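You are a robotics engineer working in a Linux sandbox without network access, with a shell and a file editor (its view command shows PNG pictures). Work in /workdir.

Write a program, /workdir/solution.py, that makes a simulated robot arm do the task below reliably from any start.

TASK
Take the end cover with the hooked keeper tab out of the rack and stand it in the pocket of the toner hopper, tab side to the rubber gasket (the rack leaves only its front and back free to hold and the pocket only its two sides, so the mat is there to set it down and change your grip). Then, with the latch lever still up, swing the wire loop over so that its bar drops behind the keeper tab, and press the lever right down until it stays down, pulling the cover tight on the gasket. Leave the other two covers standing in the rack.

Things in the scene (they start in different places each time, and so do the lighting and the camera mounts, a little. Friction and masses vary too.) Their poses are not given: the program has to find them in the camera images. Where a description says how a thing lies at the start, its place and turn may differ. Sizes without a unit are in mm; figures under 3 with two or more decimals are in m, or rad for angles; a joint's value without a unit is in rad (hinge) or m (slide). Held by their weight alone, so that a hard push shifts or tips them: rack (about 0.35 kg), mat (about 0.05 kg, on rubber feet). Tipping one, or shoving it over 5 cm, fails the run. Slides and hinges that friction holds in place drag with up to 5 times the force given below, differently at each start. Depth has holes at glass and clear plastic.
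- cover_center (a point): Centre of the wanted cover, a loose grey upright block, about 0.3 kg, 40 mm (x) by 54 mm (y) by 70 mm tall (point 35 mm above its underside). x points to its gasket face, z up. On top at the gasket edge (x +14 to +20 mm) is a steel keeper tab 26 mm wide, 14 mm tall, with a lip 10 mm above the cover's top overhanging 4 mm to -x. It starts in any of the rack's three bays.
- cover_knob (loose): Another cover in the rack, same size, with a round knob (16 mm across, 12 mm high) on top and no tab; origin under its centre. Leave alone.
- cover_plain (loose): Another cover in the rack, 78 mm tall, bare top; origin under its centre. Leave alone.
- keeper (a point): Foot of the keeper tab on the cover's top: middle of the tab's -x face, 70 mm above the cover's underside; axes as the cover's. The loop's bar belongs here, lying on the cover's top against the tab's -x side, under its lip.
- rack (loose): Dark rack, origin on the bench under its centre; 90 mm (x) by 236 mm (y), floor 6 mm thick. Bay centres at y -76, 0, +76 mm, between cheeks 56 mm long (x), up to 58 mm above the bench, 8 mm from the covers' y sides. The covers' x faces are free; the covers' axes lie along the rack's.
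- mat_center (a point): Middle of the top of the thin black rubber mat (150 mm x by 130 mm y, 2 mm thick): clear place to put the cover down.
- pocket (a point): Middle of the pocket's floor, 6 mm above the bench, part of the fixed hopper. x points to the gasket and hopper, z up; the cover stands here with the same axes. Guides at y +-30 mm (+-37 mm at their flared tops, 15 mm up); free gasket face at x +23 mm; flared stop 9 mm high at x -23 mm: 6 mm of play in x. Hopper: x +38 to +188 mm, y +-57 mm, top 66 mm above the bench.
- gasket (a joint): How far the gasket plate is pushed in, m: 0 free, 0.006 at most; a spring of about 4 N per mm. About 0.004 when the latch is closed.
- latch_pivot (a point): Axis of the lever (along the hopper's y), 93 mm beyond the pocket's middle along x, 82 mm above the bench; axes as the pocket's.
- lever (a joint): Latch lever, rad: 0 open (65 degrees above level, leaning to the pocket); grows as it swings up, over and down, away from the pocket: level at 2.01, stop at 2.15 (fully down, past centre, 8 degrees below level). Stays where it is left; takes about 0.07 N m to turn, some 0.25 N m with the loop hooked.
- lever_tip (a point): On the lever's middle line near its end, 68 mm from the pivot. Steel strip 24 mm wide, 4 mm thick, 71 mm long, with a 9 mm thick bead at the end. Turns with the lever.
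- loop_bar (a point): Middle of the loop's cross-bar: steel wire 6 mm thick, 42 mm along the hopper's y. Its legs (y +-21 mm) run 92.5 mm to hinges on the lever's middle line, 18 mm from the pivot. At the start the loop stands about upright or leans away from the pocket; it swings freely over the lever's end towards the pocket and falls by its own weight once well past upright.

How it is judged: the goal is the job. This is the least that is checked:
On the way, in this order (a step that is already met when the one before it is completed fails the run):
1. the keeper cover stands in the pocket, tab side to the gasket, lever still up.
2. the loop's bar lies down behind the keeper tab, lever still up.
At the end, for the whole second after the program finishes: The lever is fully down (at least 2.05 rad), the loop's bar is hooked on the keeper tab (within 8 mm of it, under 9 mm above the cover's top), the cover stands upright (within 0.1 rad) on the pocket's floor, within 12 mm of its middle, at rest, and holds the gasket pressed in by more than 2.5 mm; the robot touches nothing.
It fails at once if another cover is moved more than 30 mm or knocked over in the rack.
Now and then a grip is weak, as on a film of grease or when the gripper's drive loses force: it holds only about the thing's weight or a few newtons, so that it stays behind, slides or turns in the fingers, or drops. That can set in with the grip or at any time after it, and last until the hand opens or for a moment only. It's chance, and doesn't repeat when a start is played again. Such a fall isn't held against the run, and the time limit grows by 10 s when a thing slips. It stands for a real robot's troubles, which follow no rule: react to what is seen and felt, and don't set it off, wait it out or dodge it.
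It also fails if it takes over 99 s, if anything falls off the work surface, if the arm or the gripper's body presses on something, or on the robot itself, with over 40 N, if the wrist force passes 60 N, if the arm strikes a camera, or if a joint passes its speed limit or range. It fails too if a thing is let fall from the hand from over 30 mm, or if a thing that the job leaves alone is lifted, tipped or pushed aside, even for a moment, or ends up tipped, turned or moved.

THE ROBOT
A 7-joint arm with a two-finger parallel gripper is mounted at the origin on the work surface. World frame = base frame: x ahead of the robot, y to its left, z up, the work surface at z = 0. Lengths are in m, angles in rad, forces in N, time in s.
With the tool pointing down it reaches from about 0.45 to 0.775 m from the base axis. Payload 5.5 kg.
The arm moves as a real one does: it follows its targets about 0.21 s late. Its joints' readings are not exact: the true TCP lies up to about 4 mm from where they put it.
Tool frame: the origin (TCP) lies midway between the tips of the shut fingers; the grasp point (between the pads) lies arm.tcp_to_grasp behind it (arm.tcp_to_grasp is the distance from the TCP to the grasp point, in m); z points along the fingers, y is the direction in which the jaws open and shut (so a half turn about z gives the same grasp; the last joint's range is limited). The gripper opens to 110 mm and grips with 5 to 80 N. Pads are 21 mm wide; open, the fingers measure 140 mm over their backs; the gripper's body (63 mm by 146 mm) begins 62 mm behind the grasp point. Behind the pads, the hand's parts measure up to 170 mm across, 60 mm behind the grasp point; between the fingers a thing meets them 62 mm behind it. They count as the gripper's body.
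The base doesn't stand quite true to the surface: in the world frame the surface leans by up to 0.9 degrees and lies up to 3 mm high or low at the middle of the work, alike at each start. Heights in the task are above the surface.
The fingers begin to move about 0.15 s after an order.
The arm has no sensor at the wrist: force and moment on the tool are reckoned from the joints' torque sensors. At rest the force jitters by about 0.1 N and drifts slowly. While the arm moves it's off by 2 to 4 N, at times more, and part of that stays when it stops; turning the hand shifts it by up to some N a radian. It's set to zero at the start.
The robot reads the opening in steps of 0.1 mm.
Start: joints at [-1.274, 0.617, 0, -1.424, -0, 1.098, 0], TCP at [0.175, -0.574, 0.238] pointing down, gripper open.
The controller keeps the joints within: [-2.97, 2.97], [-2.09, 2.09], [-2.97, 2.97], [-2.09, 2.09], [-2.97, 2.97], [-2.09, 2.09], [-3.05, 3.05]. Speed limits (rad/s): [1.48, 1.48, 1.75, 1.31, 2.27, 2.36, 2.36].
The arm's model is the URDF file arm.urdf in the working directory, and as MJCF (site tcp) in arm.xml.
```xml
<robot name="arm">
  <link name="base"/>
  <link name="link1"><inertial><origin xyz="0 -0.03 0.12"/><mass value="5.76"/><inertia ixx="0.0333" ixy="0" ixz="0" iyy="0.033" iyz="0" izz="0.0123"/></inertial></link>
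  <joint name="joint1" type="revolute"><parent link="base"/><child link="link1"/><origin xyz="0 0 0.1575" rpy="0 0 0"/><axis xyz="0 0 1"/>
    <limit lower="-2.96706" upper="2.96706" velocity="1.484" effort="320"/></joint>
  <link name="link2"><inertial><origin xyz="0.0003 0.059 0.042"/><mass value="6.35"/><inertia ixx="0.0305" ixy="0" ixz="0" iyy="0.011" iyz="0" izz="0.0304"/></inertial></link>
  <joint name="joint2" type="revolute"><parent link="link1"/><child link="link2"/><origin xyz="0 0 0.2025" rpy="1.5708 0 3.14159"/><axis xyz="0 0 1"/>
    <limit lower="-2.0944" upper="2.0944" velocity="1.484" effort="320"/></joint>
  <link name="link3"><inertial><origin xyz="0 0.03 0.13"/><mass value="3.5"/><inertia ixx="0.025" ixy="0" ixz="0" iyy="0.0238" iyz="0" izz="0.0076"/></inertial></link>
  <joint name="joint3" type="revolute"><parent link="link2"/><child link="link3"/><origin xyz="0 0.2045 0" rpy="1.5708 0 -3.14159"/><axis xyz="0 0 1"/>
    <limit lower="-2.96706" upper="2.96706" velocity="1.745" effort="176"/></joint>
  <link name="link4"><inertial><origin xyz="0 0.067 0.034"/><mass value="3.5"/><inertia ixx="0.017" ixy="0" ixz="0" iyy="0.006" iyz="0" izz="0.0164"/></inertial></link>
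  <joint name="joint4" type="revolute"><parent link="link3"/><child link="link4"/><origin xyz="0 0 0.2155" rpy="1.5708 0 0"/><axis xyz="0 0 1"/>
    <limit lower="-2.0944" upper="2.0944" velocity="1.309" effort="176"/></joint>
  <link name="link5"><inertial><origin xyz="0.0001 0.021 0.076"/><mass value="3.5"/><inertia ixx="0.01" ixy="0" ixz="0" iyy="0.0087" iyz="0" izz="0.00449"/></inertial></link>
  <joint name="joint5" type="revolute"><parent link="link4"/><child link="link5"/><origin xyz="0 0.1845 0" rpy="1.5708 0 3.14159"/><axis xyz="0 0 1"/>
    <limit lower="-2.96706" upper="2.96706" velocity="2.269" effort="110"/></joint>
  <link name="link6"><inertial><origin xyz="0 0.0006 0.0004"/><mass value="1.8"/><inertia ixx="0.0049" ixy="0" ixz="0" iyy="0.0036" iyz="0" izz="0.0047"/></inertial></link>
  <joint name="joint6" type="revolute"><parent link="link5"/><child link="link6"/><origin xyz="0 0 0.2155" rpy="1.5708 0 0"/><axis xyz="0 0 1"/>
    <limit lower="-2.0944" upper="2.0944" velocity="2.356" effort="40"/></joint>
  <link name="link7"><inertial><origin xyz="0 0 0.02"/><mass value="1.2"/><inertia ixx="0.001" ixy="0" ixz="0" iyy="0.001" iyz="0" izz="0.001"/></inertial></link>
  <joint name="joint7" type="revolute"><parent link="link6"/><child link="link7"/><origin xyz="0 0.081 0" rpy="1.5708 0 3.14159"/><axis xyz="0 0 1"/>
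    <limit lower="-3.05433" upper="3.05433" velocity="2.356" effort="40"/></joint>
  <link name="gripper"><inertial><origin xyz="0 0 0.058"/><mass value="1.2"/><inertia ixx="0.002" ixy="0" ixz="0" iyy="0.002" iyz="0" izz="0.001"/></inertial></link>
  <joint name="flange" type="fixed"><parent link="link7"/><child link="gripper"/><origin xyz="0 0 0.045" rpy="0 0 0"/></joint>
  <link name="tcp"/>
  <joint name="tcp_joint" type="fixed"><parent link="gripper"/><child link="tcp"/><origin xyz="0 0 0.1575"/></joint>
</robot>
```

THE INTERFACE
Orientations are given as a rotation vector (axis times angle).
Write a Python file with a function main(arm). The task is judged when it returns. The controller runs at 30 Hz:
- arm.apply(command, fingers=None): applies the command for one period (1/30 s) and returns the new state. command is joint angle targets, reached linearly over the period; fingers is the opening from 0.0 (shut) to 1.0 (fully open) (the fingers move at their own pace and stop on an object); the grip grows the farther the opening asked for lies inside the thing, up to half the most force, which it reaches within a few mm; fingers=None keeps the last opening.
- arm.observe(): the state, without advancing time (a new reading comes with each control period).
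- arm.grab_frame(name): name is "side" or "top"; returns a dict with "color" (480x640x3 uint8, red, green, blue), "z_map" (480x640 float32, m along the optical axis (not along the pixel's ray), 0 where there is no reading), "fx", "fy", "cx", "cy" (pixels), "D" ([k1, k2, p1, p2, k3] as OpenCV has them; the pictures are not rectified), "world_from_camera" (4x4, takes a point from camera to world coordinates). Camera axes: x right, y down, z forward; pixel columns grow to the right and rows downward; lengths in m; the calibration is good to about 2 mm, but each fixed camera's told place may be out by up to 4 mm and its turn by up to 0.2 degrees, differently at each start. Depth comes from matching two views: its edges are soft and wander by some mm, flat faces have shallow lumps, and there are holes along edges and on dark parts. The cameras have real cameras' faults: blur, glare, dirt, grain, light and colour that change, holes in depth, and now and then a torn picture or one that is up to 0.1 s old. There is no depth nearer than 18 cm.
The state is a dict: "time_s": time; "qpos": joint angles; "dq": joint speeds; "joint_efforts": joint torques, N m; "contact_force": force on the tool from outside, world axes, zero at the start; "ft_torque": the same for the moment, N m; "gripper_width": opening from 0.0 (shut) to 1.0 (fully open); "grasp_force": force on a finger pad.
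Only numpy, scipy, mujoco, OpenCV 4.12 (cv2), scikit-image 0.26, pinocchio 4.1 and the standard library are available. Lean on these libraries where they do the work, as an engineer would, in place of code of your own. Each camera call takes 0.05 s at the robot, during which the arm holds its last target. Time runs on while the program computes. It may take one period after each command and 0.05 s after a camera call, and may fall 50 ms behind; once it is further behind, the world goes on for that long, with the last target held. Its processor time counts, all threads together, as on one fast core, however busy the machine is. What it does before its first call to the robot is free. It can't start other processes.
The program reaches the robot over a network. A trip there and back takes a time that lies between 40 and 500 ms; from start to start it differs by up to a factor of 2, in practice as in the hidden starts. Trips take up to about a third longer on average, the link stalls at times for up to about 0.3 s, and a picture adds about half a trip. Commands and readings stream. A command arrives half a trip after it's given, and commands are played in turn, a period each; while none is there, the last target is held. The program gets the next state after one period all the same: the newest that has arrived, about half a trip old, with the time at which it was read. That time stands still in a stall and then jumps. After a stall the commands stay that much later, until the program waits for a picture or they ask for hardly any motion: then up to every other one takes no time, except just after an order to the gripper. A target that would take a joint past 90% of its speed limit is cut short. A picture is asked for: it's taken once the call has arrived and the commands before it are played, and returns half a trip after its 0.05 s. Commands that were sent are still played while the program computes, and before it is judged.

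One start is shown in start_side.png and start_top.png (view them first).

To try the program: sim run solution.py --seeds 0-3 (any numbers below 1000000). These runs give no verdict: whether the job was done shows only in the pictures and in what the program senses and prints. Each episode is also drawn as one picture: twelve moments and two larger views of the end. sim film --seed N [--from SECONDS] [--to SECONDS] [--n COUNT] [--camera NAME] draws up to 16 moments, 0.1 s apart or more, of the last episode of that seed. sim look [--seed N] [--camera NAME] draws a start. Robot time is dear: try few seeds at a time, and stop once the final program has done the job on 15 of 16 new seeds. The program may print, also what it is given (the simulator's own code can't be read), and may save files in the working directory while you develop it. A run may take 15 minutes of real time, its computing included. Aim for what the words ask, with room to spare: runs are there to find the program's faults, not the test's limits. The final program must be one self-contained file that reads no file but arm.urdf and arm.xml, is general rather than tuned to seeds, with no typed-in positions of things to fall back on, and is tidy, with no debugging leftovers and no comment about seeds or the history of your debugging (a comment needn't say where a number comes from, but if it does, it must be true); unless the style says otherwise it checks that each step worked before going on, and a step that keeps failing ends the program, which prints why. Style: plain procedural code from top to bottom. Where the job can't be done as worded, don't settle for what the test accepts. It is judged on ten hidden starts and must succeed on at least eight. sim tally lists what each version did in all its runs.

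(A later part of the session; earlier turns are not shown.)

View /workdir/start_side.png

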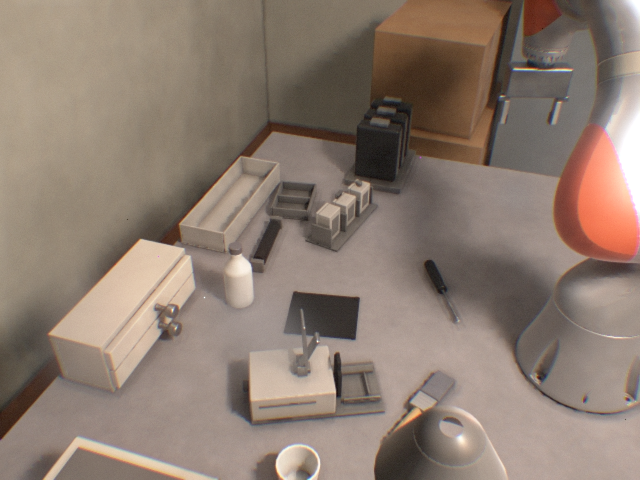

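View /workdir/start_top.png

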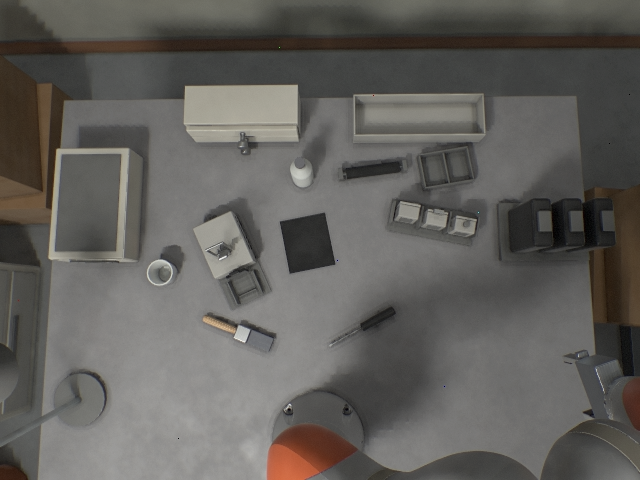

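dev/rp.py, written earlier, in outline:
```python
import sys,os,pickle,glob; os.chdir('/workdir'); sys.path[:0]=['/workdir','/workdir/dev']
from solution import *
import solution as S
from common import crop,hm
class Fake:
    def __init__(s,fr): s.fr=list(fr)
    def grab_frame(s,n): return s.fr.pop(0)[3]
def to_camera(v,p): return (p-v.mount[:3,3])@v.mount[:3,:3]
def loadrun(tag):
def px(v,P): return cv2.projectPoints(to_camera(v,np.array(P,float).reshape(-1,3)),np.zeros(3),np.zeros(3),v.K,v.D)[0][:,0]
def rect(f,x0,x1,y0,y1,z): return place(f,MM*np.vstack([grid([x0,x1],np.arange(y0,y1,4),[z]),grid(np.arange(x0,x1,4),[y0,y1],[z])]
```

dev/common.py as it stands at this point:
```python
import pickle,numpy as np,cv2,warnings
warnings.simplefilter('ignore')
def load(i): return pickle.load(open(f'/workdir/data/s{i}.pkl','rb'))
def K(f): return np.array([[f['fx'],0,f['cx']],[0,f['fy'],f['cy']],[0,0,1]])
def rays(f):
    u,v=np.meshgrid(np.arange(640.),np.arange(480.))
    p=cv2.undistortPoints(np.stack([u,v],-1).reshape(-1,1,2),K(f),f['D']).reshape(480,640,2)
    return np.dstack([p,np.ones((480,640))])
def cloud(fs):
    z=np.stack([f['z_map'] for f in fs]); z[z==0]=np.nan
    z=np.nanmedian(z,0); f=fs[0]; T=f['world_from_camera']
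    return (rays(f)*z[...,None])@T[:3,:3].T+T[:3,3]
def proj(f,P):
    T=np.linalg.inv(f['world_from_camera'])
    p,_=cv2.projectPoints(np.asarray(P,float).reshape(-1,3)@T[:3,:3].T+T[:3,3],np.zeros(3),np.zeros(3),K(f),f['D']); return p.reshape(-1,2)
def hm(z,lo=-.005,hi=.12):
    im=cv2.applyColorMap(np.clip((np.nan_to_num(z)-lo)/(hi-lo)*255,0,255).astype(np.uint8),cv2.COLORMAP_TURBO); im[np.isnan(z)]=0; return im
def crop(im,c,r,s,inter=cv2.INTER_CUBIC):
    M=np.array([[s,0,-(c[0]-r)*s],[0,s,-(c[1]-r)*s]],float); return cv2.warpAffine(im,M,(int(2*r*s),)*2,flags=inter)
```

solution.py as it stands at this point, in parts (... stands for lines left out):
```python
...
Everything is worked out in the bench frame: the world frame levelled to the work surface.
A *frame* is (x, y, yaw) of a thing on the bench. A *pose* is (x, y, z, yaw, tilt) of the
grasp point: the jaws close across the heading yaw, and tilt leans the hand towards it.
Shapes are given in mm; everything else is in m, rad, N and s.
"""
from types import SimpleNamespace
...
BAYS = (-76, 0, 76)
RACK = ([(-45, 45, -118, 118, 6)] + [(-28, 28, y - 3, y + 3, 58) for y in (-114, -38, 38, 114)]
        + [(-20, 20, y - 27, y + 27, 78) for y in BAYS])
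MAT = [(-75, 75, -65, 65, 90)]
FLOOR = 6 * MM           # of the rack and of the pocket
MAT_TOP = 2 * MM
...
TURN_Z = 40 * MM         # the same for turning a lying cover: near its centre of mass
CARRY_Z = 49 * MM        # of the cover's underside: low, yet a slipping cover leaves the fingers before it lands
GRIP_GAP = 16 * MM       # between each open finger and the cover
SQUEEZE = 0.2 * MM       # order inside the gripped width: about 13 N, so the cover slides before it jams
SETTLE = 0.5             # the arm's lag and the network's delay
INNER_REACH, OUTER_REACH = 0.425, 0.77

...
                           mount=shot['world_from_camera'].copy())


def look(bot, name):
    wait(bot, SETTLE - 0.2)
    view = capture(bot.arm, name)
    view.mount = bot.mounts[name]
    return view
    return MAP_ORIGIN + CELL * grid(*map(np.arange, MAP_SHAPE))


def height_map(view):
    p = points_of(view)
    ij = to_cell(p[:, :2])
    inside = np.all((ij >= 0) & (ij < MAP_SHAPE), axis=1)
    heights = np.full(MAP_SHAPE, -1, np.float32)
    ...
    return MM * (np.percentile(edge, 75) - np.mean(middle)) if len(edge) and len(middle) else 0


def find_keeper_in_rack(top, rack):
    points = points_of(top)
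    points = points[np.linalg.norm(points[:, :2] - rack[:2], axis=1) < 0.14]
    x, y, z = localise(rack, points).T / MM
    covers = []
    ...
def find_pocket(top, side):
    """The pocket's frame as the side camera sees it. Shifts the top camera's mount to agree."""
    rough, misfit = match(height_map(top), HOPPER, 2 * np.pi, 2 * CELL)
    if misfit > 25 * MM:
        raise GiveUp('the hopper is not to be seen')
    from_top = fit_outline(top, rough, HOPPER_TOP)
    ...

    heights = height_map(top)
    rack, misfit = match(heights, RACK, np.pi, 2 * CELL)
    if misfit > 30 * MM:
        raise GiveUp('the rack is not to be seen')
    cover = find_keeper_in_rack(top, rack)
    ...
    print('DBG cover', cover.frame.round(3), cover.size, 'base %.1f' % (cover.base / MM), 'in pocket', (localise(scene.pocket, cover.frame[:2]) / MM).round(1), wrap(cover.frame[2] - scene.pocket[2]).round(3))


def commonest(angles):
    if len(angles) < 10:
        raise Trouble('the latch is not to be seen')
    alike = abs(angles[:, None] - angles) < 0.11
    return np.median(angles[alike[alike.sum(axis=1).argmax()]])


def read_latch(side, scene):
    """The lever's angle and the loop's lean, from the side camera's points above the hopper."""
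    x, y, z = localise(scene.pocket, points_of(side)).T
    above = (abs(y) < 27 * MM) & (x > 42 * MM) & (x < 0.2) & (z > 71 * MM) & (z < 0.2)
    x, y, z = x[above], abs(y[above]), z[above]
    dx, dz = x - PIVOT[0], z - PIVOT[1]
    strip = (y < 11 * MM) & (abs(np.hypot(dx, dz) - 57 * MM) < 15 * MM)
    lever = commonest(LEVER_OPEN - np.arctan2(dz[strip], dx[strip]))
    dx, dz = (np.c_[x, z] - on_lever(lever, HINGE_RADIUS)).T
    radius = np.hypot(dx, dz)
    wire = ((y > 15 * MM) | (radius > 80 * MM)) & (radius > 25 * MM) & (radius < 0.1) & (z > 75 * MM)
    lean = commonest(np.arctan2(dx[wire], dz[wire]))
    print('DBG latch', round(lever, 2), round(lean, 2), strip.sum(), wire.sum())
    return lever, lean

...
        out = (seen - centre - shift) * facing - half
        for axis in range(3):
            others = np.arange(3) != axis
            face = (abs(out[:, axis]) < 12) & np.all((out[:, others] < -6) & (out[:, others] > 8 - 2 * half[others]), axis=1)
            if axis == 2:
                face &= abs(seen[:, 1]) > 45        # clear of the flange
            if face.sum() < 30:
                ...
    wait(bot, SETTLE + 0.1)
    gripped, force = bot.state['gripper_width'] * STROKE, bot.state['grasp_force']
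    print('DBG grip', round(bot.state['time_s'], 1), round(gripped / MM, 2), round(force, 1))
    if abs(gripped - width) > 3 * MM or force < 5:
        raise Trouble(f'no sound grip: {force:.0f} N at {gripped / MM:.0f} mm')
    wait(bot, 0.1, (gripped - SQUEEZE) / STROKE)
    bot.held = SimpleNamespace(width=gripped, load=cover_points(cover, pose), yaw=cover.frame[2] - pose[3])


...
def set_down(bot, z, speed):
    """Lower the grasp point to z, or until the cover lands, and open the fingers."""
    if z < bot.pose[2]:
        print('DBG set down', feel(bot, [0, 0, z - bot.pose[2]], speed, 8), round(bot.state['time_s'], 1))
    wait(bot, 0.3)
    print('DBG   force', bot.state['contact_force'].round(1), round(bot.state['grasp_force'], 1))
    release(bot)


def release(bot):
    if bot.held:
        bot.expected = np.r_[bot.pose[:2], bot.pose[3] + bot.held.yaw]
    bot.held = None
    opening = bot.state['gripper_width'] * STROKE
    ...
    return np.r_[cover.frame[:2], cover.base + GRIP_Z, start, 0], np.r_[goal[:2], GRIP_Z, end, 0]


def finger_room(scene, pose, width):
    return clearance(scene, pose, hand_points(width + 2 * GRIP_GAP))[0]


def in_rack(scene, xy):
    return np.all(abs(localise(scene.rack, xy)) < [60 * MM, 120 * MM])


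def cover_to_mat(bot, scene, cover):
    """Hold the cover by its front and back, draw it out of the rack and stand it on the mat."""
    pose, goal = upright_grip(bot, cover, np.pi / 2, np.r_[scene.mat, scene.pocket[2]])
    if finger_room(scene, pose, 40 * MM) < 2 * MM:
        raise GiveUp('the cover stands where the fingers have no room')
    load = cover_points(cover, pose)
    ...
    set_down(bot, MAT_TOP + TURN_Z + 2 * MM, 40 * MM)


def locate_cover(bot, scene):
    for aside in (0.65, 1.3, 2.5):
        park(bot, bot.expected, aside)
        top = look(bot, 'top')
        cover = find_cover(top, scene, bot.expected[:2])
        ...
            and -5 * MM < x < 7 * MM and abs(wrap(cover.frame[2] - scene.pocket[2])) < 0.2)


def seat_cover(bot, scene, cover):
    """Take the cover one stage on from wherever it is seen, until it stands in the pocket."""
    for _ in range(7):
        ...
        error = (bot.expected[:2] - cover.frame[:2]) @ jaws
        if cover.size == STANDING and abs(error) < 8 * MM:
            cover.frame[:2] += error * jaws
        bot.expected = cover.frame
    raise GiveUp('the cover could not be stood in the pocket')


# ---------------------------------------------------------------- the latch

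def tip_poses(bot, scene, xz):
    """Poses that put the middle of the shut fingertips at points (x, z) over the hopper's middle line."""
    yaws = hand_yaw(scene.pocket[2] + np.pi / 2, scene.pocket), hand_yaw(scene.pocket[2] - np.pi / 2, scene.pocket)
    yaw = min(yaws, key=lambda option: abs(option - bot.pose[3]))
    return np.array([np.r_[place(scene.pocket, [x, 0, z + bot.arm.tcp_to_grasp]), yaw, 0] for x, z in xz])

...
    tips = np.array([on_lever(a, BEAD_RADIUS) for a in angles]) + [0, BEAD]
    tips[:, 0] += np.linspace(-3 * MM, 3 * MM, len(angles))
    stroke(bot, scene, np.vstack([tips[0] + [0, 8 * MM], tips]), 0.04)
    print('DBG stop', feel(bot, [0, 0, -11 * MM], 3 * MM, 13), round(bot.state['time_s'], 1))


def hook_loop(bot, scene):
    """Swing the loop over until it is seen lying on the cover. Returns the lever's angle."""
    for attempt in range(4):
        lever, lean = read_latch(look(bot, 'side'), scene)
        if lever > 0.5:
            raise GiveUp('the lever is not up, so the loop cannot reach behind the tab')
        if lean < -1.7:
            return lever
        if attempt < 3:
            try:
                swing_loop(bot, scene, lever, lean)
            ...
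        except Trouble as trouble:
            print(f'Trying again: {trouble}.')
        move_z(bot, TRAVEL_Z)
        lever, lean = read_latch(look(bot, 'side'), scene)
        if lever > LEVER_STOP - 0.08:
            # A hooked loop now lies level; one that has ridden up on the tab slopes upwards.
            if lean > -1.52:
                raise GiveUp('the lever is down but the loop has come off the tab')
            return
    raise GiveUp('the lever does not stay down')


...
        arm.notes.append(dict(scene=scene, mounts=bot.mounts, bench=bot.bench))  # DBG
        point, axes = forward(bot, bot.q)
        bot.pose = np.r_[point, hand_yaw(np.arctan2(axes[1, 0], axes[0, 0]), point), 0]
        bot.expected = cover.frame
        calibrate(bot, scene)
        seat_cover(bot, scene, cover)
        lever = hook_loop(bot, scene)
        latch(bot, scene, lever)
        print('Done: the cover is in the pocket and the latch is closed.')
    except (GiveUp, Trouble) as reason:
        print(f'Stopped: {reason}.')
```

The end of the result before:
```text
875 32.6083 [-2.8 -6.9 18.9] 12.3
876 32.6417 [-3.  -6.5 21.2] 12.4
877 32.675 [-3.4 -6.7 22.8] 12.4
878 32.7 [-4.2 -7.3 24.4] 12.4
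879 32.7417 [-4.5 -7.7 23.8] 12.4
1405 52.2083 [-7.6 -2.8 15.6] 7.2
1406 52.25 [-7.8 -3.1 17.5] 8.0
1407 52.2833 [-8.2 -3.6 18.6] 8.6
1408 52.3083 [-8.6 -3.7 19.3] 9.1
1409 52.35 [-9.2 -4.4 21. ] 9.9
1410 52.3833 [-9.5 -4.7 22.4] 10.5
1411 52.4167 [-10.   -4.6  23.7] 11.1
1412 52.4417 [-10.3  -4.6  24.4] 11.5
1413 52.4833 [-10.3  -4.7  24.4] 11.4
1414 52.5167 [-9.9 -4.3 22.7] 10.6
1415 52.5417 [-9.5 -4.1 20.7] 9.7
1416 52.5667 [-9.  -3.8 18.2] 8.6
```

```bash
cd /workdir; cat > dev/t11.py <<'E'
from rp import *
import io,contextlib
om=S.match
def m2(*a,**k):
    r=om(*a,**k); print('m%.0f'%(r[1]*1000),end=' '); return r
S.match=m2
def c2(a):
    al=abs(a[:,None]-a)<.11; b=al[al.sum(1).argmax()]; med=np.median(a[b]); rest=abs(a-med)>.3
    print('(%d vs %d)'%(b.sum(),al[rest].sum(1).max() if rest.any() else 0),end=' '); return med
S.commonest=c2
S.print=lambda *a,**k:None
for f in sorted(glob.glob('data/r_*.pkl')):
    tag=f[7:-4]; d,sc,V=loadrun(tag); print(tag,sc.pocket.round(2),end=' ')
    bot=SimpleNamespace(arm=Fake(pickle.load(open(f'data/f_{tag}_0.pkl','rb')))); survey(bot)
    for v in V[-3:]: read_latch(v,sc); print('|',end='')
    print()
from common import load
for i in range(6):
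    fr=load(i); bot=SimpleNamespace(arm=Fake([(0,0,0,f) for f in fr['top'][:3]+fr['side'][:3]])); survey(bot); print()
E
python dev/t11.py
```

```text
353942 [0.45 0.21 0.39] m19 m18 m14 (67 vs 14) (114 vs 7) |(69 vs 10) (55 vs 4) |(147 vs 2) (123 vs 0) |
356231 [0.47 0.33 0.24] m19 m20 m16 (60 vs 12) (179 vs 8) |(59 vs 4) (61 vs 7) |(151 vs 2) (151 vs 0) |
358215 [0.49 0.29 0.35] m19 m22 m18 (59 vs 4) (187 vs 9) |(61 vs 7) (60 vs 4) |(155 vs 0) (155 vs 0) |
371050 [0.41 0.3  0.43] m18 m21 m14 (103 vs 10) (178 vs 5) |(102 vs 5) (53 vs 5) |(183 vs 3) (155 vs 0) |
371121 [0.53 0.13 0.25] m17 m22 m17 (35 vs 18) (58 vs 8) |(31 vs 7) (21 vs 4) |(107 vs 1) (79 vs 0) |
379996 [0.51 0.25 0.25] m18 m20 m15 (51 vs 2) (143 vs 4) |(45 vs 6) (54 vs 8) |(140 vs 4) (105 vs 2) |
380847 [0.47 0.34 0.22] m19 m20 m14 (56 vs 6) (181 vs 4) |(59 vs 8) (75 vs 15) |(170 vs 0) (163 vs 0) |
386450 [0.45 0.23 0.52] m18 m23 m15 (53 vs 14) (116 vs 8) |(54 vs 7) (36 vs 4) |(163 vs 2) (109 vs 0) |
m18 m23 m17 
m17 m24 m14 
m18 m21 m16 
m18 m21 m15 
m18 m21 m17 
m18 m21 m14
```

```bash
cd /workdir; cp solution.py dev/dbg_version.py; python - <<'E'
import re
s=open('solution.py').read()
def rep(a,b):
    global s
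    assert a in s,a
    s=s.replace(a,b)
def between(a,b,new):
    global s
    i=s.index(a); j=s.index(b,i) if b else len(s)
    s=s[:i]+new+s[j:]
rep("        print('DBG set down', feel(bot, [0, 0, z - bot.pose[2]], speed, 8), round(bot.state['time_s'], 1))","        feel(bot, [0, 0, z - bot.pose[2]], speed, 8)")
rep("    print('DBG stop', feel(bot, [0, 0, -11 * MM], 3 * MM, 13), round(bot.state['time_s'], 1))","    if not feel(bot, [0, 0, -11 * MM], 3 * MM, 13):\n        raise Trouble(\"the lever's stop was not felt\")")
s=''.join(l for l in s.splitlines(True) if 'DBG' not in l)
rep("misfit > 25 * MM","misfit > 28 * MM"); rep("misfit > 30 * MM","misfit > 32 * MM")
rep("if len(angles) < 10:","if len(angles) < 6:")
rep('def commonest(angles):\n','def commonest(angles):\n    """The middle of the densest cluster of angles."""\n')
rep('''def read_latch(side, scene):
    """The lever's angle and the loop's lean, from the side camera's points above the hopper."""
    x, y, z = localise(scene.pocket, points_of(side)).T''','''def read_latch(bot, scene, furthest=np.pi):
    """The lever's angle, sought up to furthest, and the loop's lean, as the side camera sees them."""
    x, y, z = localise(scene.pocket, points_of(look(bot, 'side'))).T''')
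rep("    lever = commonest(LEVER_OPEN - np.arctan2(dz[strip], dx[strip]))","    angles = LEVER_OPEN - np.arctan2(dz[strip], dx[strip])\n    lever = commonest(angles[angles < furthest])")
rep("    lean = commonest(np.arctan2(dx[wire], dz[wire]))\n    return lever, lean","    return lever, commonest(np.arctan2(dx[wire], dz[wire]))")
rep("lever, lean = read_latch(look(bot, 'side'), scene)\n        if lever > 0.5","lever, lean = read_latch(bot, scene, furthest=0.8)\n        if lever > 0.55")
rep("read_latch(look(bot, 'side'), scene)","read_latch(bot, scene)")
rep("        if lean < -1.7:\n","        if lean < -1.7:\n            print(f'The loop lies behind the tab, with the lever at {lever:.2f} rad.')\n")
rep("loop has come off the tab')\n","loop has come off the tab')\n            print(f'The lever stays down at {lever:.2f} rad, with the loop hooked.')\n")
rep("        print('Done: the cover is in the pocket and the latch is closed.')\n","        print('Done.')\n")
rep("SQUEEZE = 0.2 * MM       # order inside the gripped width: about 13 N, so the cover slides before it jams\n","")
rep("or force < 5:","or force < 8:")
rep("    wait(bot, 0.1, (gripped - SQUEEZE) / STROKE)\n","""    # This holds with about 13 N: the arm is stiff, and the cover must slide in the pads before it jams.
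    squeeze = np.interp(force, [13, 40], [0.3 * MM, 0.2 * MM])
    wait(bot, 0.1, (gripped - squeeze) / STROKE)
""")
rep('''    pose, goal = upright_grip(bot, cover, np.pi / 2, np.r_[scene.mat, scene.pocket[2]])
''','''    pose, goal = upright_grip(bot, cover, np.pi / 2, stand_on_mat(scene))
''')
rep('''def cover_to_mat(''','''def stand_on_mat(scene):
    """A frame for the cover on the mat, turned like the pocket if that leaves room for both grips."""
    def room(turn):
        poses = [np.r_[scene.mat, GRIP_Z, scene.pocket[2] + turn + across, 0] for across in (0, np.pi / 2)]
        return min(15 * MM, *(finger_room(scene, pose, 54 * MM) for pose in poses))

    return np.r_[scene.mat, scene.pocket[2] + max(np.radians([0, 22, -22, 45]), key=room)]


def cover_to_mat(''')
between("def seat_cover","# ---------------------------------------------------------------- the latch",'''def advance_cover(bot, scene, cover):
    """Take the cover one stage nearer to the pocket."""
    side_grip, _ = upright_grip(bot, cover, 0, scene.pocket)
    if cover.size != STANDING:
        print('The cover has toppled; standing it up on the mat.')
        stand_up(bot, scene, cover)
    elif in_rack(scene, cover.frame[:2]) or finger_room(scene, side_grip, 54 * MM) < 2 * MM:
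        cover_to_mat(bot, scene, cover)
    else:
        cover_to_pocket(bot, scene, cover)


def seat_cover(bot, scene, cover):
    """Move the cover and look where it has got to, until it stands in the pocket."""
    for _ in range(7):
        bot.expected = cover.frame
        try:
            advance_cover(bot, scene, cover)
            jaws = tool_axes(bot.pose)[:2, 1]
        except Trouble as trouble:
            print(f'Trying again: {trouble}.')
            let_go(bot, scene)
            jaws = np.zeros(2)
        cover = locate_cover(bot, scene)
        if is_seated(scene, cover):
            x, y = localise(scene.pocket, cover.frame[:2]) / MM
            print(f'The cover stands in the pocket, at x {x:+.1f} mm, y {y:+.1f} mm.')
            return
        # Along the jaws that set it down, the cover's place is known better than the camera tells it.
        error = (bot.expected[:2] - cover.frame[:2]) @ jaws
        if cover.size == STANDING and abs(error) < 8 * MM:
            cover.frame[:2] += error * jaws
    raise GiveUp('the cover could not be stood in the pocket')


''')
rep("        bot.expected = cover.frame\n        calibrate","        calibrate")
rep('def release(bot):\n','def release(bot):\n    """Open the fingers, and note the frame in which the cover is expected to be found."""\n')
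rep('def locate_cover(bot, scene):\n','def locate_cover(bot, scene):\n    """Swing the arm out of the view, further if need be, and find the cover."""\n')
rep('def find_keeper_in_rack(top, rack):\n','def find_keeper_in_rack(top, rack):\n    """Of the three covers, the one with a raised edge; its frame\'s x points to that edge."""\n')
rep('def height_map(view):\n','def height_map(view):\n    """The highest point in each cell of the map, with small holes filled."""\n')
rep('def finger_room(scene, pose, width):\n','def finger_room(scene, pose, width):\n    """The clearance of the hand at a pose, opened for a cover of this width."""\n')
rep('''def look(bot, name):
''','''def look(bot, name):
    """A view in the bench frame, taken once the arm has come to rest."""
''')
rep("MAT = [(-75, 75, -65, 65, 90)]","MAT = [(-75, 75, -65, 65, 90)]      # its 'height' stands for its darkness")
rep("Shapes are given in mm; everything else is in m, rad, N and s.","""A *cover* has a frame, a size (which tells how it rests) and the height of its base.
`bot` holds the arm, its last orders and reading, the calibration, and what is in the hand.
Shapes are given in mm; everything else is in m, rad, N and s.""")
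rep('''            face = (abs(out[:, axis]) < 12) & np.all((out[:, others] < -6) & (out[:, others] > 8 - 2 * half[others]), axis=1)
''','''            within = (out[:, others] < -6) & (out[:, others] > 8 - 2 * half[others])
            face = (abs(out[:, axis]) < 12) & within.all(axis=1)
''')
rep('''    yaws = hand_yaw(scene.pocket[2] + np.pi / 2, scene.pocket), hand_yaw(scene.pocket[2] - np.pi / 2, scene.pocket)
''','''    yaws = [hand_yaw(scene.pocket[2] + across, scene.pocket) for across in (np.pi / 2, -np.pi / 2)]
''')
open('solution.py','w').write(s)
E
sed -n 225,900p solution.py; awk 'length>120' solution.py
```

```text
        inner, outer = sample(view, brightness, place(shifted(d), probes)).reshape(2, -1)
        return -np.mean(np.tanh((inner - outer) / 0.3))

    start = min(grid(np.arange(-9., 10, 3), np.arange(-9., 10, 3), [-3., 0, 3]), key=cost)
    simplex = start + np.vstack([np.zeros(3), 1.5 * np.eye(3)])
    return shifted(minimize(cost, start, method='Nelder-Mead',
                            options=dict(initial_simplex=simplex, xatol=0.1, fatol=1e-4)).x)


# ---------------------------------------------------------------- finding things

def find_mat(top, heights):
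    """The flat patch that is much darker than the bench around it."""
    cells = map_points().reshape(*MAP_SHAPE, 2)[::2, ::2]
    flat = np.c_[cells.reshape(-1, 2), np.zeros(cells.size // 2)]
    grey = sample(top, top.grey, flat).reshape(cells.shape[:2]).astype(np.uint8)
    dark = np.clip((1 - grey / (cv2.medianBlur(grey, 61) + 1.0)) / 0.4, 0, 1) * (heights[::2, ::2] < 10 * MM)
    frame, misfit = match(np.kron(dark, np.ones((2, 2))) * 90 * MM, MAT, np.pi, 2 * CELL)
    if misfit > 40 * MM:
        raise GiveUp('the mat is not to be seen')
    return frame


def tab_height(points, frame):
    """How far the +x edge of a standing cover's top rises over its middle."""
    x, y, z = localise(frame, points).T / MM
    top = (abs(y) < 10) & (z > 55) & (z < 110)
    edge, middle = z[top & (x > 10) & (x < 25)], z[top & (abs(x) < 5)]
    return MM * (np.percentile(edge, 75) - np.mean(middle)) if len(edge) and len(middle) else 0


def find_keeper_in_rack(top, rack):
    """Of the three covers, the one with a raised edge; its frame's x points to that edge."""
    points = points_of(top)
    points = points[np.linalg.norm(points[:, :2] - rack[:2], axis=1) < 0.14]
    x, y, z = localise(rack, points).T / MM
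    covers = []
    for bay in BAYS:
        lid = (abs(x) < 45) & (abs(y - bay) < 24) & (z > 68)
        if lid.sum() < 50:
            raise GiveUp('a bay of the rack looks empty')
        guess = np.r_[place(rack, [x[lid].mean() * MM, bay * MM]), rack[2]]
        covers.append(fit_outline(top, guess, (-20, 20, -27, 27, np.median(z[lid]))))
    yaw = np.median([cover[2] for cover in covers])
    keeper = max((np.r_[cover[:2], yaw + flip] for cover in covers for flip in (0, np.pi)),
                 key=lambda frame: tab_height(points, frame))
    if tab_height(points, keeper) < 4 * MM:
        raise GiveUp('no cover in the rack shows a keeper tab')
    return SimpleNamespace(frame=keeper, size=STANDING, base=FLOOR)


def find_pocket(top, side):
    """The pocket's frame as the side camera sees it. Shifts the top camera's mount to agree."""
    rough, misfit = match(height_map(top), HOPPER, 2 * np.pi, 2 * CELL)
    if misfit > 28 * MM:
        raise GiveUp('the hopper is not to be seen')
    from_top = fit_outline(top, rough, HOPPER_TOP)
    from_side = fit_outline(side, from_top, HOPPER_TOP)
    # Along the line of sight the outline is weak, so y comes from the depth of the near wall.
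    x, y, z = localise(from_side, points_of(side)).T / MM
    near = np.sign(localise(from_side, side.mount[:2, 3])[1]) * HOPPER_TOP[3]
    wall = (x > 50) & (x < 175) & (abs(y - near) < 12) & (z > 18) & (z < 55)
    if wall.sum() < 100:
        raise GiveUp('the side camera does not see the hopper')
    middle = np.array([np.mean(HOPPER_TOP[:2]), 0]) * MM
    centre = place(from_side, middle + [0, (np.median(y[wall]) - near) * MM])
    top.mount[:2, 3] += centre - place(from_top, middle)
    yaw = (from_top[2] + from_side[2]) / 2
    return np.r_[centre - rot2(yaw) @ middle, yaw]


def survey(bot):
    """Level both cameras and find everything on the bench."""
    top, side = capture(bot.arm, 'top'), capture(bot.arm, 'side')
    bot.bench = levelling((bench_plane(top) + bench_plane(side)) / 2)
    level(top, bot.bench)
    level(side, bot.bench)
    pocket = find_pocket(top, side)
    bot.mounts = dict(top=top.mount, side=side.mount)

    heights = height_map(top)
    rack, misfit = match(heights, RACK, np.pi, 2 * CELL)
    if misfit > 32 * MM:
        raise GiveUp('the rack is not to be seen')
    cover = find_keeper_in_rack(top, rack)
    rack[2] = cover.frame[2]
    mat = find_mat(top, heights)[:2]
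    radius = np.hypot(*mat)
    mat *= 1 + np.clip(0.56 - radius, -20 * MM, 20 * MM) / radius       # the part of it that is easiest to reach

    # What is left without the keeper cover stays put, and has to be kept clear of.
    x, y = abs(localise(cover.frame, map_points()).T.reshape(2, *MAP_SHAPE))
    heights[(x < 35 * MM) & (y < 33 * MM)] = FLOOR
    obstacles = cv2.dilate(cv2.medianBlur(heights, 3), cv2.getStructuringElement(cv2.MORPH_ELLIPSE, (7, 7)))
    return SimpleNamespace(pocket=pocket, rack=rack, mat=mat, heights=heights, obstacles=obstacles), cover


def find_cover(top, scene, near):
    """The keeper cover, standing or lying: what is new around the place near. Its yaw may be half a turn off."""
    heights = height_map(top)
    close = np.linalg.norm(map_points() - near, axis=1).reshape(MAP_SHAPE) < 0.2
    new = close & (heights > np.maximum(scene.heights + 12 * MM, 28 * MM)) & (heights < 0.11)
    labels, count = ndimage.label(ndimage.binary_opening(new, np.ones((7, 7))))
    if not count:
        return None
    blob = labels == 1 + np.argmax(np.bincount(labels.ravel())[1:])
    height = np.median(heights[ndimage.binary_erosion(blob, iterations=3)])
    lid = ndimage.binary_dilation(blob, iterations=2) & new & (heights > height - 12 * MM)
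    corner = np.maximum(np.round(ndimage.center_of_mass(blob)).astype(int) - 24, 0)
    patch = 90 * MM * lid[corner[0]:corner[0] + 49, corner[1]:corner[1] + 49]
    fits = []
    for size in (STANDING, ON_SIDE, ON_FACE):
        base = height - size[2] * MM
        if -6 * MM < base < 25 * MM:
            face = (-size[0] / 2, size[0] / 2, -size[1] / 2, size[1] / 2, height / MM)
            frame, misfit = match(patch, [face[:4] + (90,)], np.pi, CELL, MAP_ORIGIN + CELL * corner)
            fits.append((misfit + max(base - FLOOR, 0) / 2, size, base, face, frame))
    if not fits or min(fits)[0] > 50 * MM:
        return None
    _, size, base, face, frame = min(fits)
    return SimpleNamespace(frame=fit_outline(top, frame, face), size=size, base=base)


def tab_points(view, scene, cover):
    """How many points show something raised beyond the +x end and beyond the -x end of a lying cover."""
    points = points_of(view)
    points = points[np.linalg.norm(points[:, :2] - cover.frame[:2], axis=1) < 55 * MM]
    ground = scene.heights[tuple(np.clip(to_cell(points[:, :2]), 0, np.array(MAP_SHAPE) - 1).T)]
    points = points[points[:, 2] > np.maximum(ground, cover.base) + 13 * MM]
    middle = [0, 0, cover.base + cover.size[2] * MM / 2]
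    points, eye = localise(cover.frame, points - middle), localise(cover.frame, view.mount[:3, 3] - middle)
    # Sight lines that graze the block give false depths, so only those that miss it count.
    half = (np.array(cover.size) / 2 + 4) * MM
    cuts = np.sort([(-half - eye) / (points - eye), (half - eye) / (points - eye)], axis=0)
    clear = (cuts[0].max(axis=1) > cuts[1].min(axis=1)) & (abs(points[:, 1]) < 24 * MM)
    return np.array([np.sum(clear & (way * points[:, 0] > 36 * MM)) for way in (1, -1)])


def orient(bot, scene, top, cover):
    """Point the cover's x to the tab's edge if it stands, or to its top end if it lies."""
    ends = [cover.frame, cover.frame + [0, 0, np.pi]]
    if cover.size == STANDING:
        points = points_of(top)
        points = points[np.linalg.norm(points[:, :2] - cover.frame[:2], axis=1) < 50 * MM]
        signs = [tab_height(points, end) / MM for end in ends]
    else:
        signs = tab_points(top, scene, cover) + tab_points(look(bot, 'side'), scene, cover)
    if abs(signs[0] - signs[1]) < 5 and cover.size != ON_SIDE:
        # A cover that toppled on its front hides the tab, and its top end lies the way the tab faced.
        signs = [np.cos(end[2] - bot.expected[2]) for end in ends]
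    cover.frame = ends[np.argmax(signs)]


def commonest(angles):
    """The middle of the densest cluster of angles."""
    if len(angles) < 6:
        raise Trouble('the latch is not to be seen')
    alike = abs(angles[:, None] - angles) < 0.11
    return np.median(angles[alike[alike.sum(axis=1).argmax()]])


def read_latch(bot, scene, furthest=np.pi):
    """The lever's angle, sought up to furthest, and the loop's lean, as the side camera sees them."""
    x, y, z = localise(scene.pocket, points_of(look(bot, 'side'))).T
    above = (abs(y) < 27 * MM) & (x > 42 * MM) & (x < 0.2) & (z > 71 * MM) & (z < 0.2)
    x, y, z = x[above], abs(y[above]), z[above]
    dx, dz = x - PIVOT[0], z - PIVOT[1]
    strip = (y < 11 * MM) & (abs(np.hypot(dx, dz) - 57 * MM) < 15 * MM)
    angles = LEVER_OPEN - np.arctan2(dz[strip], dx[strip])
    lever = commonest(angles[angles < furthest])
    dx, dz = (np.c_[x, z] - on_lever(lever, HINGE_RADIUS)).T
    radius = np.hypot(dx, dz)
    wire = ((y > 15 * MM) | (radius > 80 * MM)) & (radius > 25 * MM) & (radius < 0.1) & (z > 75 * MM)
    return lever, commonest(np.arctan2(dx[wire], dz[wire]))


# ---------------------------------------------------------------- moving the arm

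def tool_axes(pose):
    return Rotation.from_euler('ZY', pose[..., 3:5]).as_matrix() * [1, -1, -1]


def forward(bot, q):
    """The grasp point and the tool's axes in the bench frame."""
    DATA.qpos[:] = q
    mujoco.mj_kinematics(MODEL, DATA)
    axes = DATA.site_xmat[0].reshape(3, 3)
    point = DATA.site_xpos[0] - bot.arm.tcp_to_grasp * axes[:, 2]
    return bot.bench[:3, :3] @ point + bot.bench[:3, 3], bot.bench[:3, :3] @ axes


def inverse(bot, pose, q):
    """Joints near q that reach the pose, with the third joint left where it is."""
    q, goal, J = q.copy(), tool_axes(pose), np.zeros((6, 7))
    for _ in range(25):
        point, axes = forward(bot, q)
        error = np.r_[pose[:3] - point, cv2.Rodrigues(goal @ axes.T)[0].ravel()]
        if abs(error).max() < 2e-5:
            if np.all(abs(q) < MODEL.jnt_range[:, 1] - 0.02):
                return q
            break
        mujoco.mj_comPos(MODEL, DATA)
        mujoco.mj_jacSite(MODEL, DATA, J[:3], J[3:], 0)
        q[USED_JOINTS] += np.clip(np.linalg.solve(J[:, USED_JOINTS], error), -0.3, 0.3)
    raise Trouble(f'the pose {pose.round(3)} is out of reach')


def joint_path(bot, poses, q):
    path = [q]
    for pose in poses[1:]:
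        path.append(inverse(bot, pose, path[-1]))
        if abs(path[-1] - path[-2]).max() > 0.4:
            raise Trouble('the way leads through a singular posture')
    return np.array(path)


def twist(yaw, xy):
    """How far a yaw of the hand over xy turns the last joint from its middle."""
    return yaw - np.arctan2(xy[1], xy[0]) - np.pi


def hand_yaw(yaw, xy, period=2 * np.pi):
    """The equivalent yaw that twists the last joint least."""
    return yaw - period * np.round(twist(yaw, xy) / period)


def sweep(a, b, bulge=0.0):
    """Poses from a to b, swinging round the base; bulge bends the way outwards."""
    s = np.linspace(0, 1, 25)
    poses = a + s[:, None] * (b - a)
    radius = np.interp(s, [0, 1], [np.hypot(*a[:2]), np.hypot(*b[:2])]) + bulge * np.sin(np.pi * s)
    azimuth = np.interp(s, [0, 1], [np.arctan2(a[1], a[0]), np.arctan2(b[1], b[0])])
    poses[:, :2] = np.c_[radius * np.cos(azimuth), radius * np.sin(azimuth)]
    return poses


def step(bot, q, fingers=None):
    bot.q = q
    bot.state = bot.arm.apply(q, fingers)


def wait(bot, seconds, fingers=None):
    for _ in range(round(seconds / DT)):
        step(bot, bot.q, fingers)


def force_at_rest(bot):
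    wait(bot, SETTLE - 0.1)
    forces = []
    for _ in range(5):
        step(bot, bot.q)
        forces.append(bot.state['contact_force'])
    return np.mean(forces, axis=0)


def drive(bot, course, fingers=None, met=None):
    """Play rows of joints and poses; true if met(force) cut it short.

    Raises Trouble if the hand runs into something or loses the cover. The orders run ahead
    of the arm, so on any stop they are wound back to where the arm was last read to be.
    """
    most = max(35, np.linalg.norm(bot.state['contact_force']) + 15)
    for k, row in enumerate(course):
        bot.pose = row[7:]
        step(bot, row[:7], fingers)
        force = bot.state['contact_force']
        lost = bot.held is not None and bot.state['grasp_force'] < 0.2
        touched = met is not None and met(force)
        if lost or touched or np.linalg.norm(force) > most:
            reached = np.argmin(np.linalg.norm(course[:k + 1, :7] - bot.state['qpos'], axis=1))
            for row in course[reached:k + 1:3][::-1]:
                bot.pose = row[7:]
                step(bot, row[:7], (bot.held.width + 2 * GRIP_GAP) / STROKE if lost else None)
            if lost:
                raise Trouble('the cover slipped out of the fingers')
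            if not touched:
                raise Trouble('the hand ran into something')
            return True
    return False


def follow(bot, poses, speed, fingers=None):
    """Go smoothly through the poses, at about this mean speed."""
    path = joint_path(bot, poses, bot.q)
    times = np.maximum(np.linalg.norm(np.diff(poses[:, :3], axis=0), axis=1) / speed,
                       np.max(abs(np.diff(path, axis=0)) / (0.56 * SPEED_LIMIT), axis=1))
    times = np.r_[0, np.cumsum(times + 1e-6)]
    s = np.linspace(0, 1, round((times[-1] + 0.3) / DT))[1:]
    drive(bot, CubicSpline(times, np.c_[path, poses])(times[-1] * s * s * (3 - 2 * s)), fingers)


def feel(bot, shift, speed, limit):
    """Creep along shift and stay where it is resisted with the force limit; false if it never is."""
    rest = force_at_rest(bot)
    length = np.linalg.norm(shift)
    poses = np.linspace(bot.pose, bot.pose + np.r_[shift, 0, 0], int(length / speed / DT) + 2)
    return drive(bot, np.c_[joint_path(bot, poses, bot.q), poses],
                 met=lambda force: (rest - force) @ shift / length > limit)


def move(bot, goal, speed=0.45, fingers=None):
    follow(bot, sweep(bot.pose, np.array(goal, float)), speed, fingers)


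def move_z(bot, z, speed=0.45):
    move(bot, np.r_[bot.pose[:2], z, bot.pose[3:]], speed)


def overhead(xy, yaw):
    """The upright pose at travelling height that is nearest to being over xy."""
    radius = np.hypot(*xy)
    return np.r_[xy * np.clip(radius, INNER_REACH, OUTER_REACH) / radius, TRAVEL_Z, yaw, 0]


def travel(bot, xy, yaw, fingers=None):
    """Rise clear of everything and go over a place."""
    if abs(bot.pose[4]) > 0.01:
        move_z(bot, bot.pose[2] + 70 * MM)
    if bot.pose[2] < TRAVEL_Z - 10 * MM:
        move(bot, overhead(bot.pose[:2], bot.pose[3]))
    move(bot, overhead(xy, yaw), 0.7, fingers)


def park(bot, xy, aside=0.65):
    """Swing aside so that both cameras see the place xy."""
    azimuth = max(np.arctan2(xy[1], xy[0]) - aside, -1.25)
    turned = azimuth - np.arctan2(bot.pose[1], bot.pose[0])
    travel(bot, rot2(azimuth) @ [0.48, 0], bot.pose[3] + turned)
< truncated lines 329-365 >
...nts on the fingers, the gripper's body and the wrist, in the tool frame."""
    across = np.outer([-1, 1], opening / MM / 2 + np.array([0, 7, 15])).ravel()
    fingers = grid([-10, 0, 10], across, [12.5, -10, -30])
    body = grid(np.linspace(-31, 31, 5), np.linspace(-80, 80, 11), [-57])
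    flanks = grid([-31, 31], np.linspace(-73, 73, 9), [-85, -110, -135])
    wrist = [(r * np.cos(a), r * np.sin(a), z) for r, z in ((52, -160), (58, -200), (70, -240), (72, -290))
             for a in np.linspace(0, 2 * np.pi, 12, endpoint=False)]
    return MM * np.vstack([fingers, body, flanks, wrist])


def cover_points(cover, pose):
    """Points of the cover, in the frame of a tool that grips it at this pose."""
    length, width, height = np.array(cover.size) * MM
    block = grid(np.linspace(-length, length, 6) / 2, np.linspace(-width, width, 5) / 2,
                 cover.base + np.array([0, height]))
    return (place(cover.frame, block) - pose[:3]) @ tool_axes(pose)


def clearance(scene, poses, points):
    """For each pose, the least height of the tool's points over what is on the bench."""
    poses = np.atleast_2d(poses)
    at = points @ tool_axes(poses).transpose(0, 2, 1) + poses[:, None, :3]
    ij = np.clip(to_cell(at[..., :2]), 0, np.array(MAP_SHAPE) - 1)
    return np.min(at[..., 2] - scene.obstacles[ij[..., 0], ij[..., 1]], axis=1)


def low_route(scene, start, goal, load):
    """A way for the held cover that stays low and goes round things where it can, and its cost."""
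    points = np.vstack([hand_points(54 * MM), load])
    routes = []
    for bulge in np.arange(-6, 5) * 25 * MM:
        poses = sweep(start, goal, bulge)
        radius = np.hypot(*poses[3:-3, :2].T)
        if bulge and (radius.min() < INNER_REACH or radius.max() > OUTER_REACH):
            continue
        needed = poses[:, 2] + 20 * MM - clearance(scene, poses, points)
        heights = np.maximum(needed, CARRY_Z + GRIP_Z)
        poses[:, 2] = ndimage.uniform_filter1d(ndimage.maximum_filter1d(heights, 9), 7)
        length = np.linalg.norm(np.diff(poses[:, :3], axis=0), axis=1).sum()
        routes.append((poses, length + 5 * needed.max() + 15 * needed.mean()))
    return min(routes, key=lambda route: route[1])


def grip(bot, cover, pose, width):
    """Come down round the cover, square it with a firm squeeze, and ease to a light hold."""
    opening = width + 2 * GRIP_GAP
    travel(bot, pose[:2], pose[3], opening / STROKE)
    move(bot, pose + [0, 0, 55 * MM, 0, 0])
    move(bot, pose, 0.12)
    wait(bot, 0.2)
    for gap in np.linspace(opening, 34 * MM, round((opening - 34 * MM) / (2 * MM))):
        step(bot, bot.q, gap / STROKE)
    wait(bot, SETTLE + 0.1)
    gripped, force = bot.state['gripper_width'] * STROKE, bot.state['grasp_force']
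    if abs(gripped - width) > 3 * MM or force < 8:
        raise Trouble(f'no sound grip: {force:.0f} N at {gripped / MM:.0f} mm')
    # This holds with about 13 N: the arm is stiff, and the cover must slide in the pads before it jams.
    squeeze = np.interp(force, [13, 40], [0.3 * MM, 0.2 * MM])
    wait(bot, 0.1, (gripped - squeeze) / STROKE)
    bot.held = SimpleNamespace(width=gripped, load=cover_points(cover, pose), yaw=cover.frame[2] - pose[3])


def carry(bot, route, speed):
    """Lift the gripped cover, draw it straight to the start of the route, and follow that."""
    move_z(bot, route[0, 2], 0.12)
    if np.linalg.norm(route[0, :2] - bot.pose[:2]) > 2 * MM:
        follow(bot, np.linspace(bot.pose, route[0], 12), 0.1)
    follow(bot, route, speed)


def set_down(bot, z, speed):
    """Lower the grasp point to z, or until the cover lands, and open the fingers."""
    if z < bot.pose[2]:
        feel(bot, [0, 0, z - bot.pose[2]], speed, 8)
    wait(bot, 0.3)
    release(bot)


def release(bot):
    """Open the fingers, and note the frame in which the cover is expected to be found."""
    if bot.held:
        bot.expected = np.r_[bot.pose[:2], bot.pose[3] + bot.held.yaw]
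    bot.held = None
    opening = bot.state['gripper_width'] * STROKE
    for gap in np.linspace(opening, opening + 2 * GRIP_GAP, 10):
        step(bot, bot.q, min(gap / STROKE, 1))
    wait(bot, 0.3)


def let_go(bot, scene):
    """After trouble: put the cover down if it still sits square in the fingers, and open them."""
    wait(bot, 0.4)
    if (bot.held and bot.state['grasp_force'] > 0.2
            and abs(bot.state['gripper_width'] * STROKE - bot.held.width) < 0.5 * MM):
        drop = min(clearance(scene, bot.pose, bot.held.load)[0] + 3 * MM,
                   clearance(scene, bot.pose, hand_points(bot.held.width))[0] - 2 * MM)
        try:
            set_down(bot, bot.pose[2] - drop, 25 * MM)
            return
        except Trouble as trouble:
            print(f'While putting it down, {trouble}.')
    release(bot)


def upright_grip(bot, cover, across, goal):
    """Poses for gripping a standing cover and for bringing it to the goal frame, with the least turning."""
    options = []
    for offset in (across, across + np.pi):
        start, end = hand_yaw(cover.frame[2] + offset, cover.frame), hand_yaw(goal[2] + offset, goal)
        strained = max(abs(twist(start, cover.frame)), abs(twist(end, goal))) > 2.9
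        options.append((strained, abs(start - end) + abs(start - bot.pose[3]) / 2, start, end))
    _, _, start, end = min(options)
    return np.r_[cover.frame[:2], cover.base + GRIP_Z, start, 0], np.r_[goal[:2], GRIP_Z, end, 0]


def finger_room(scene, pose, width):
    """The clearance of the hand at a pose, opened for a cover of this width."""
    return clearance(scene, pose, hand_points(width + 2 * GRIP_GAP))[0]


def in_rack(scene, xy):
    return np.all(abs(localise(scene.rack, xy)) < [60 * MM, 120 * MM])


def stand_on_mat(scene):
    """A frame for the cover on the mat, turned like the pocket if that leaves room for both grips."""
    def room(turn):
        poses = [np.r_[scene.mat, GRIP_Z, scene.pocket[2] + turn + across, 0] for across in (0, np.pi / 2)]
        return min(15 * MM, *(finger_room(scene, pose, 54 * MM) for pose in poses))

    return np.r_[scene.mat, scene.pocket[2] + max(np.radians([0, 22, -22, 45]), key=room)]


def cover_to_mat(bot, scene, cover):
    """Hold the cover by its front and back, draw it out of the rack and stand it on the mat."""
    pose, goal = upright_grip(bot, cover, np.pi / 2, stand_on_mat(scene))
    if finger_room(scene, pose, 40 * MM) < 2 * MM:
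        raise GiveUp('the cover stands where the fingers have no room')
    load = cover_points(cover, pose)
    starts = [pose]
    if in_rack(scene, pose[:2]):
        bay = localise(scene.rack, pose[:2])[1]
        starts = [np.r_[place(scene.rack, [x, bay]), pose[2:]] for x in (-85 * MM, 85 * MM)]
        starts = [start for start in starts if INNER_REACH < np.hypot(*start[:2]) < OUTER_REACH]
    route, _ = min((low_route(scene, start, goal, load) for start in starts), key=lambda r: r[1])
    grip(bot, cover, pose, 40 * MM)
    carry(bot, route, 0.16)
    set_down(bot, MAT_TOP + GRIP_Z + 0.7 * MM, 40 * MM)


def cover_to_pocket(bot, scene, cover):
    """Hold the cover by its sides, feel for the gasket with it and stand it in the pocket."""
    pose, goal = upright_grip(bot, cover, 0, scene.pocket)
    goal[:2] = place(scene.pocket, [-25 * MM, 0])
    grip(bot, cover, pose, 54 * MM)
    if np.linalg.norm(pose[:2] - scene.pocket[:2]) > 30 * MM:
        carry(bot, low_route(scene, pose, goal, bot.held.load)[0], 0.14)
    else:
        move_z(bot, CARRY_Z + GRIP_Z, 0.12)
    move(bot, np.r_[place(scene.pocket, [-7 * MM, 0, CARRY_Z + GRIP_Z]), goal[3:]], 0.08)
    if feel(bot, [0, 0, FLOOR + GRIP_Z + 16 * MM - bot.pose[2]], 40 * MM, 8):
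        raise Trouble('the cover met the pocket too early')
    inwards, push = np.r_[rot2(scene.pocket[2])[:, 0], 0], 6
    if feel(bot, inwards * 20 * MM, 7 * MM, push):
        move(bot, bot.pose - np.r_[inwards, 0, 0] * (push / GASKET_RATE + 1.5 * MM))
    set_down(bot, FLOOR + GRIP_Z + 0.7 * MM, 18 * MM)


def plan_stand_up(bot, scene, cover):
    """Poses that grip a lying cover with the hand leaning to its top end and turn it upright over the mat."""
    width = cover.size[1] * MM
    point = place(cover.frame, [TURN_Z - 35 * MM, 0, cover.base + 26 * MM])
    for tilt in np.radians([45, 32, 58, 20]):
        options = []
        for way in (1, -1):
            pose = np.r_[point, hand_yaw(cover.frame[2] + np.pi * (way < 0), point), way * tilt]
            pose[2] += max(0, 2 * MM - finger_room(scene, pose, width))
            if pose[2] > cover.base + (cover.size[2] - 6) * MM:
                continue
            for turn in np.radians(np.arange(-180, 181, 30)):
                goal = np.r_[scene.mat, MAT_TOP + TURN_Z, pose[3] + turn, way * (tilt - np.pi / 2)]
                if clearance(scene, goal, hand_points(STROKE))[0] > 12 * MM:
                    options.append((abs(turn) + abs(twist(pose[3], point)) + abs(twist(goal[3], goal)), pose, goal))
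        for _, pose, goal in sorted(options, key=lambda option: option[0])[:12]:
            route, _ = low_route(scene, pose, goal, cover_points(cover, pose))
            before, after = overhead(pose[:2], pose[3]), overhead(goal[:2], goal[3])
            raised = pose + [0, 0, 55 * MM, 0, 0]
            legs = [sweep(bot.pose, before), sweep(before, raised), sweep(raised, pose),
                    sweep(pose, route[0]), route,
                    sweep(route[-1], goal), sweep(goal, goal + [0, 0, 70 * MM, 0, 0]),
                    sweep(goal + [0, 0, 70 * MM, 0, 0], after)]
            try:
                joint_path(bot, np.vstack([leg[::2] for leg in legs]), bot.q)
            except Trouble:
                continue
            return pose, route
    raise GiveUp('the cover lies where the hand cannot stand it up')


def stand_up(bot, scene, cover):
    pose, route = plan_stand_up(bot, scene, cover)
    grip(bot, cover, pose, cover.size[1] * MM)
    carry(bot, route, 0.12)
    set_down(bot, MAT_TOP + TURN_Z + 2 * MM, 40 * MM)


def locate_cover(bot, scene):
    """Swing the arm out of the view, further if need be, and find the cover."""
    for aside in (0.65, 1.3, 2.5):
        park(bot, bot.expected, aside)
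        top = look(bot, 'top')
        cover = find_cover(top, scene, bot.expected[:2])
        if cover:
            orient(bot, scene, top, cover)
            return cover
    raise GiveUp('the cover is not to be seen')


def is_seated(scene, cover):
    x, y = localise(scene.pocket, cover.frame[:2])
    return (cover.size == STANDING and abs(cover.base - FLOOR) < 4 * MM and abs(y) < 6 * MM
            and -5 * MM < x < 7 * MM and abs(wrap(cover.frame[2] - scene.pocket[2])) < 0.2)


def advance_cover(bot, scene, cover):
    """Take the cover one stage nearer to the pocket."""
    side_grip, _ = upright_grip(bot, cover, 0, scene.pocket)
    if cover.size != STANDING:
        print('The cover has toppled; standing it up on the mat.')
        stand_up(bot, scene, cover)
    elif in_rack(scene, cover.frame[:2]) or finger_room(scene, side_grip, 54 * MM) < 2 * MM:
        cover_to_mat(bot, scene, cover)
    else:
        cover_to_pocket(bot, scene, cover)


def seat_cover(bot, scene, cover):
    """Move the cover and look where it has got to, until it stands in the pocket."""
    for _ in range(7):
        bot.expected = cover.frame
        try:
            advance_cover(bot, scene, cover)
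            jaws = tool_axes(bot.pose)[:2, 1]
        except Trouble as trouble:
            print(f'Trying again: {trouble}.')
            let_go(bot, scene)
            jaws = np.zeros(2)
        cover = locate_cover(bot, scene)
        if is_seated(scene, cover):
            x, y = localise(scene.pocket, cover.frame[:2]) / MM
            print(f'The cover stands in the pocket, at x {x:+.1f} mm, y {y:+.1f} mm.')
            return
        # Along the jaws that set it down, the cover's place is known better than the camera tells it.
        error = (bot.expected[:2] - cover.frame[:2]) @ jaws
        if cover.size == STANDING and abs(error) < 8 * MM:
            cover.frame[:2] += error * jaws
    raise GiveUp('the cover could not be stood in the pocket')


# ---------------------------------------------------------------- the latch

def tip_poses(bot, scene, xz):
    """Poses that put the middle of the shut fingertips at points (x, z) over the hopper's middle line."""
    yaws = [hand_yaw(scene.pocket[2] + across, scene.pocket) for across in (np.pi / 2, -np.pi / 2)]
    yaw = min(yaws, key=lambda option: abs(option - bot.pose[3]))
    return np.array([np.r_[place(scene.pocket, [x, 0, z + bot.arm.tcp_to_grasp]), yaw, 0] for x, z in xz])


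def stroke(bot, scene, tips, speed):
    """Come down from above to the first of the fingertips' points (x, z) and run through the rest."""
    poses = tip_poses(bot, scene, tips)
    if np.linalg.norm(poses[0, :2] - bot.pose[:2]) > 40 * MM:
        travel(bot, poses[0, :2], poses[0, 3], 0.0)
    else:
        move(bot, np.r_[poses[0, :2], bot.pose[2], poses[0, 3:]], 0.12, 0.0)
    move(bot, poses[0], 0.15)
    follow(bot, poses, speed)


def swing_loop(bot, scene, lever, lean):
    """Push the bar from behind with the shut fingers until the loop falls on the cover."""
    leans = np.linspace(lean + 0.05, min(-0.75, lean - 0.5), 30)
    # While the loop leans far back the fingers rise faster than the bar, so that friction lifts it.
    depth = np.interp(leans, [0, 0.6, 1.0], [13 * MM, 17 * MM, 30 * MM])
    tips = np.array([on_loop(lever, a) for a in leans]) + np.c_[np.full(len(leans), WIRE + FINGER), -depth]
    tips = np.vstack([tips[0] + [12 * MM, 0], tips])
    bead = on_lever(lever, BEAD_RADIUS)
    over_bead = abs(tips[:, 0] - bead[0]) < FINGER + BEAD + 10 * MM
    tips[over_bead, 1] = np.maximum(tips[over_bead, 1], bead[1] + BEAD + 10 * MM)
    stroke(bot, scene, tips, 0.07)


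def close_lever(bot, scene, lever):
    """Push the lever's bead over with the side of the shut fingers, then press it home with their tips."""
    if lever < 0.9:
        angles = np.linspace(lever - 0.05, 1.15, 20)
        tips = np.array([on_lever(a, BEAD_RADIUS) for a in angles]) - [BEAD + FINGER, 0]
        tips[:, 1] -= np.interp(angles, [0.5, 1.15], [10 * MM, 5 * MM])
        stroke(bot, scene, np.vstack([tips[0] - [10 * MM, 0], tips]), 0.05)
        move(bot, tip_poses(bot, scene, [tips[-1] + [-5 * MM, 28 * MM]])[0], 0.12)
        lever = 1.1
    angles = np.linspace(min(lever, 2) - 0.1, LEVER_STOP - 0.08, 20)
    tips = np.array([on_lever(a, BEAD_RADIUS) for a in angles]) + [0, BEAD]
    tips[:, 0] += np.linspace(-3 * MM, 3 * MM, len(angles))
    stroke(bot, scene, np.vstack([tips[0] + [0, 8 * MM], tips]), 0.04)
    if not feel(bot, [0, 0, -11 * MM], 3 * MM, 13):
        raise Trouble("the lever's stop was not felt")


def hook_loop(bot, scene):
    """Swing the loop over until it is seen lying on the cover. Returns the lever's angle."""
    for attempt in range(4):
```

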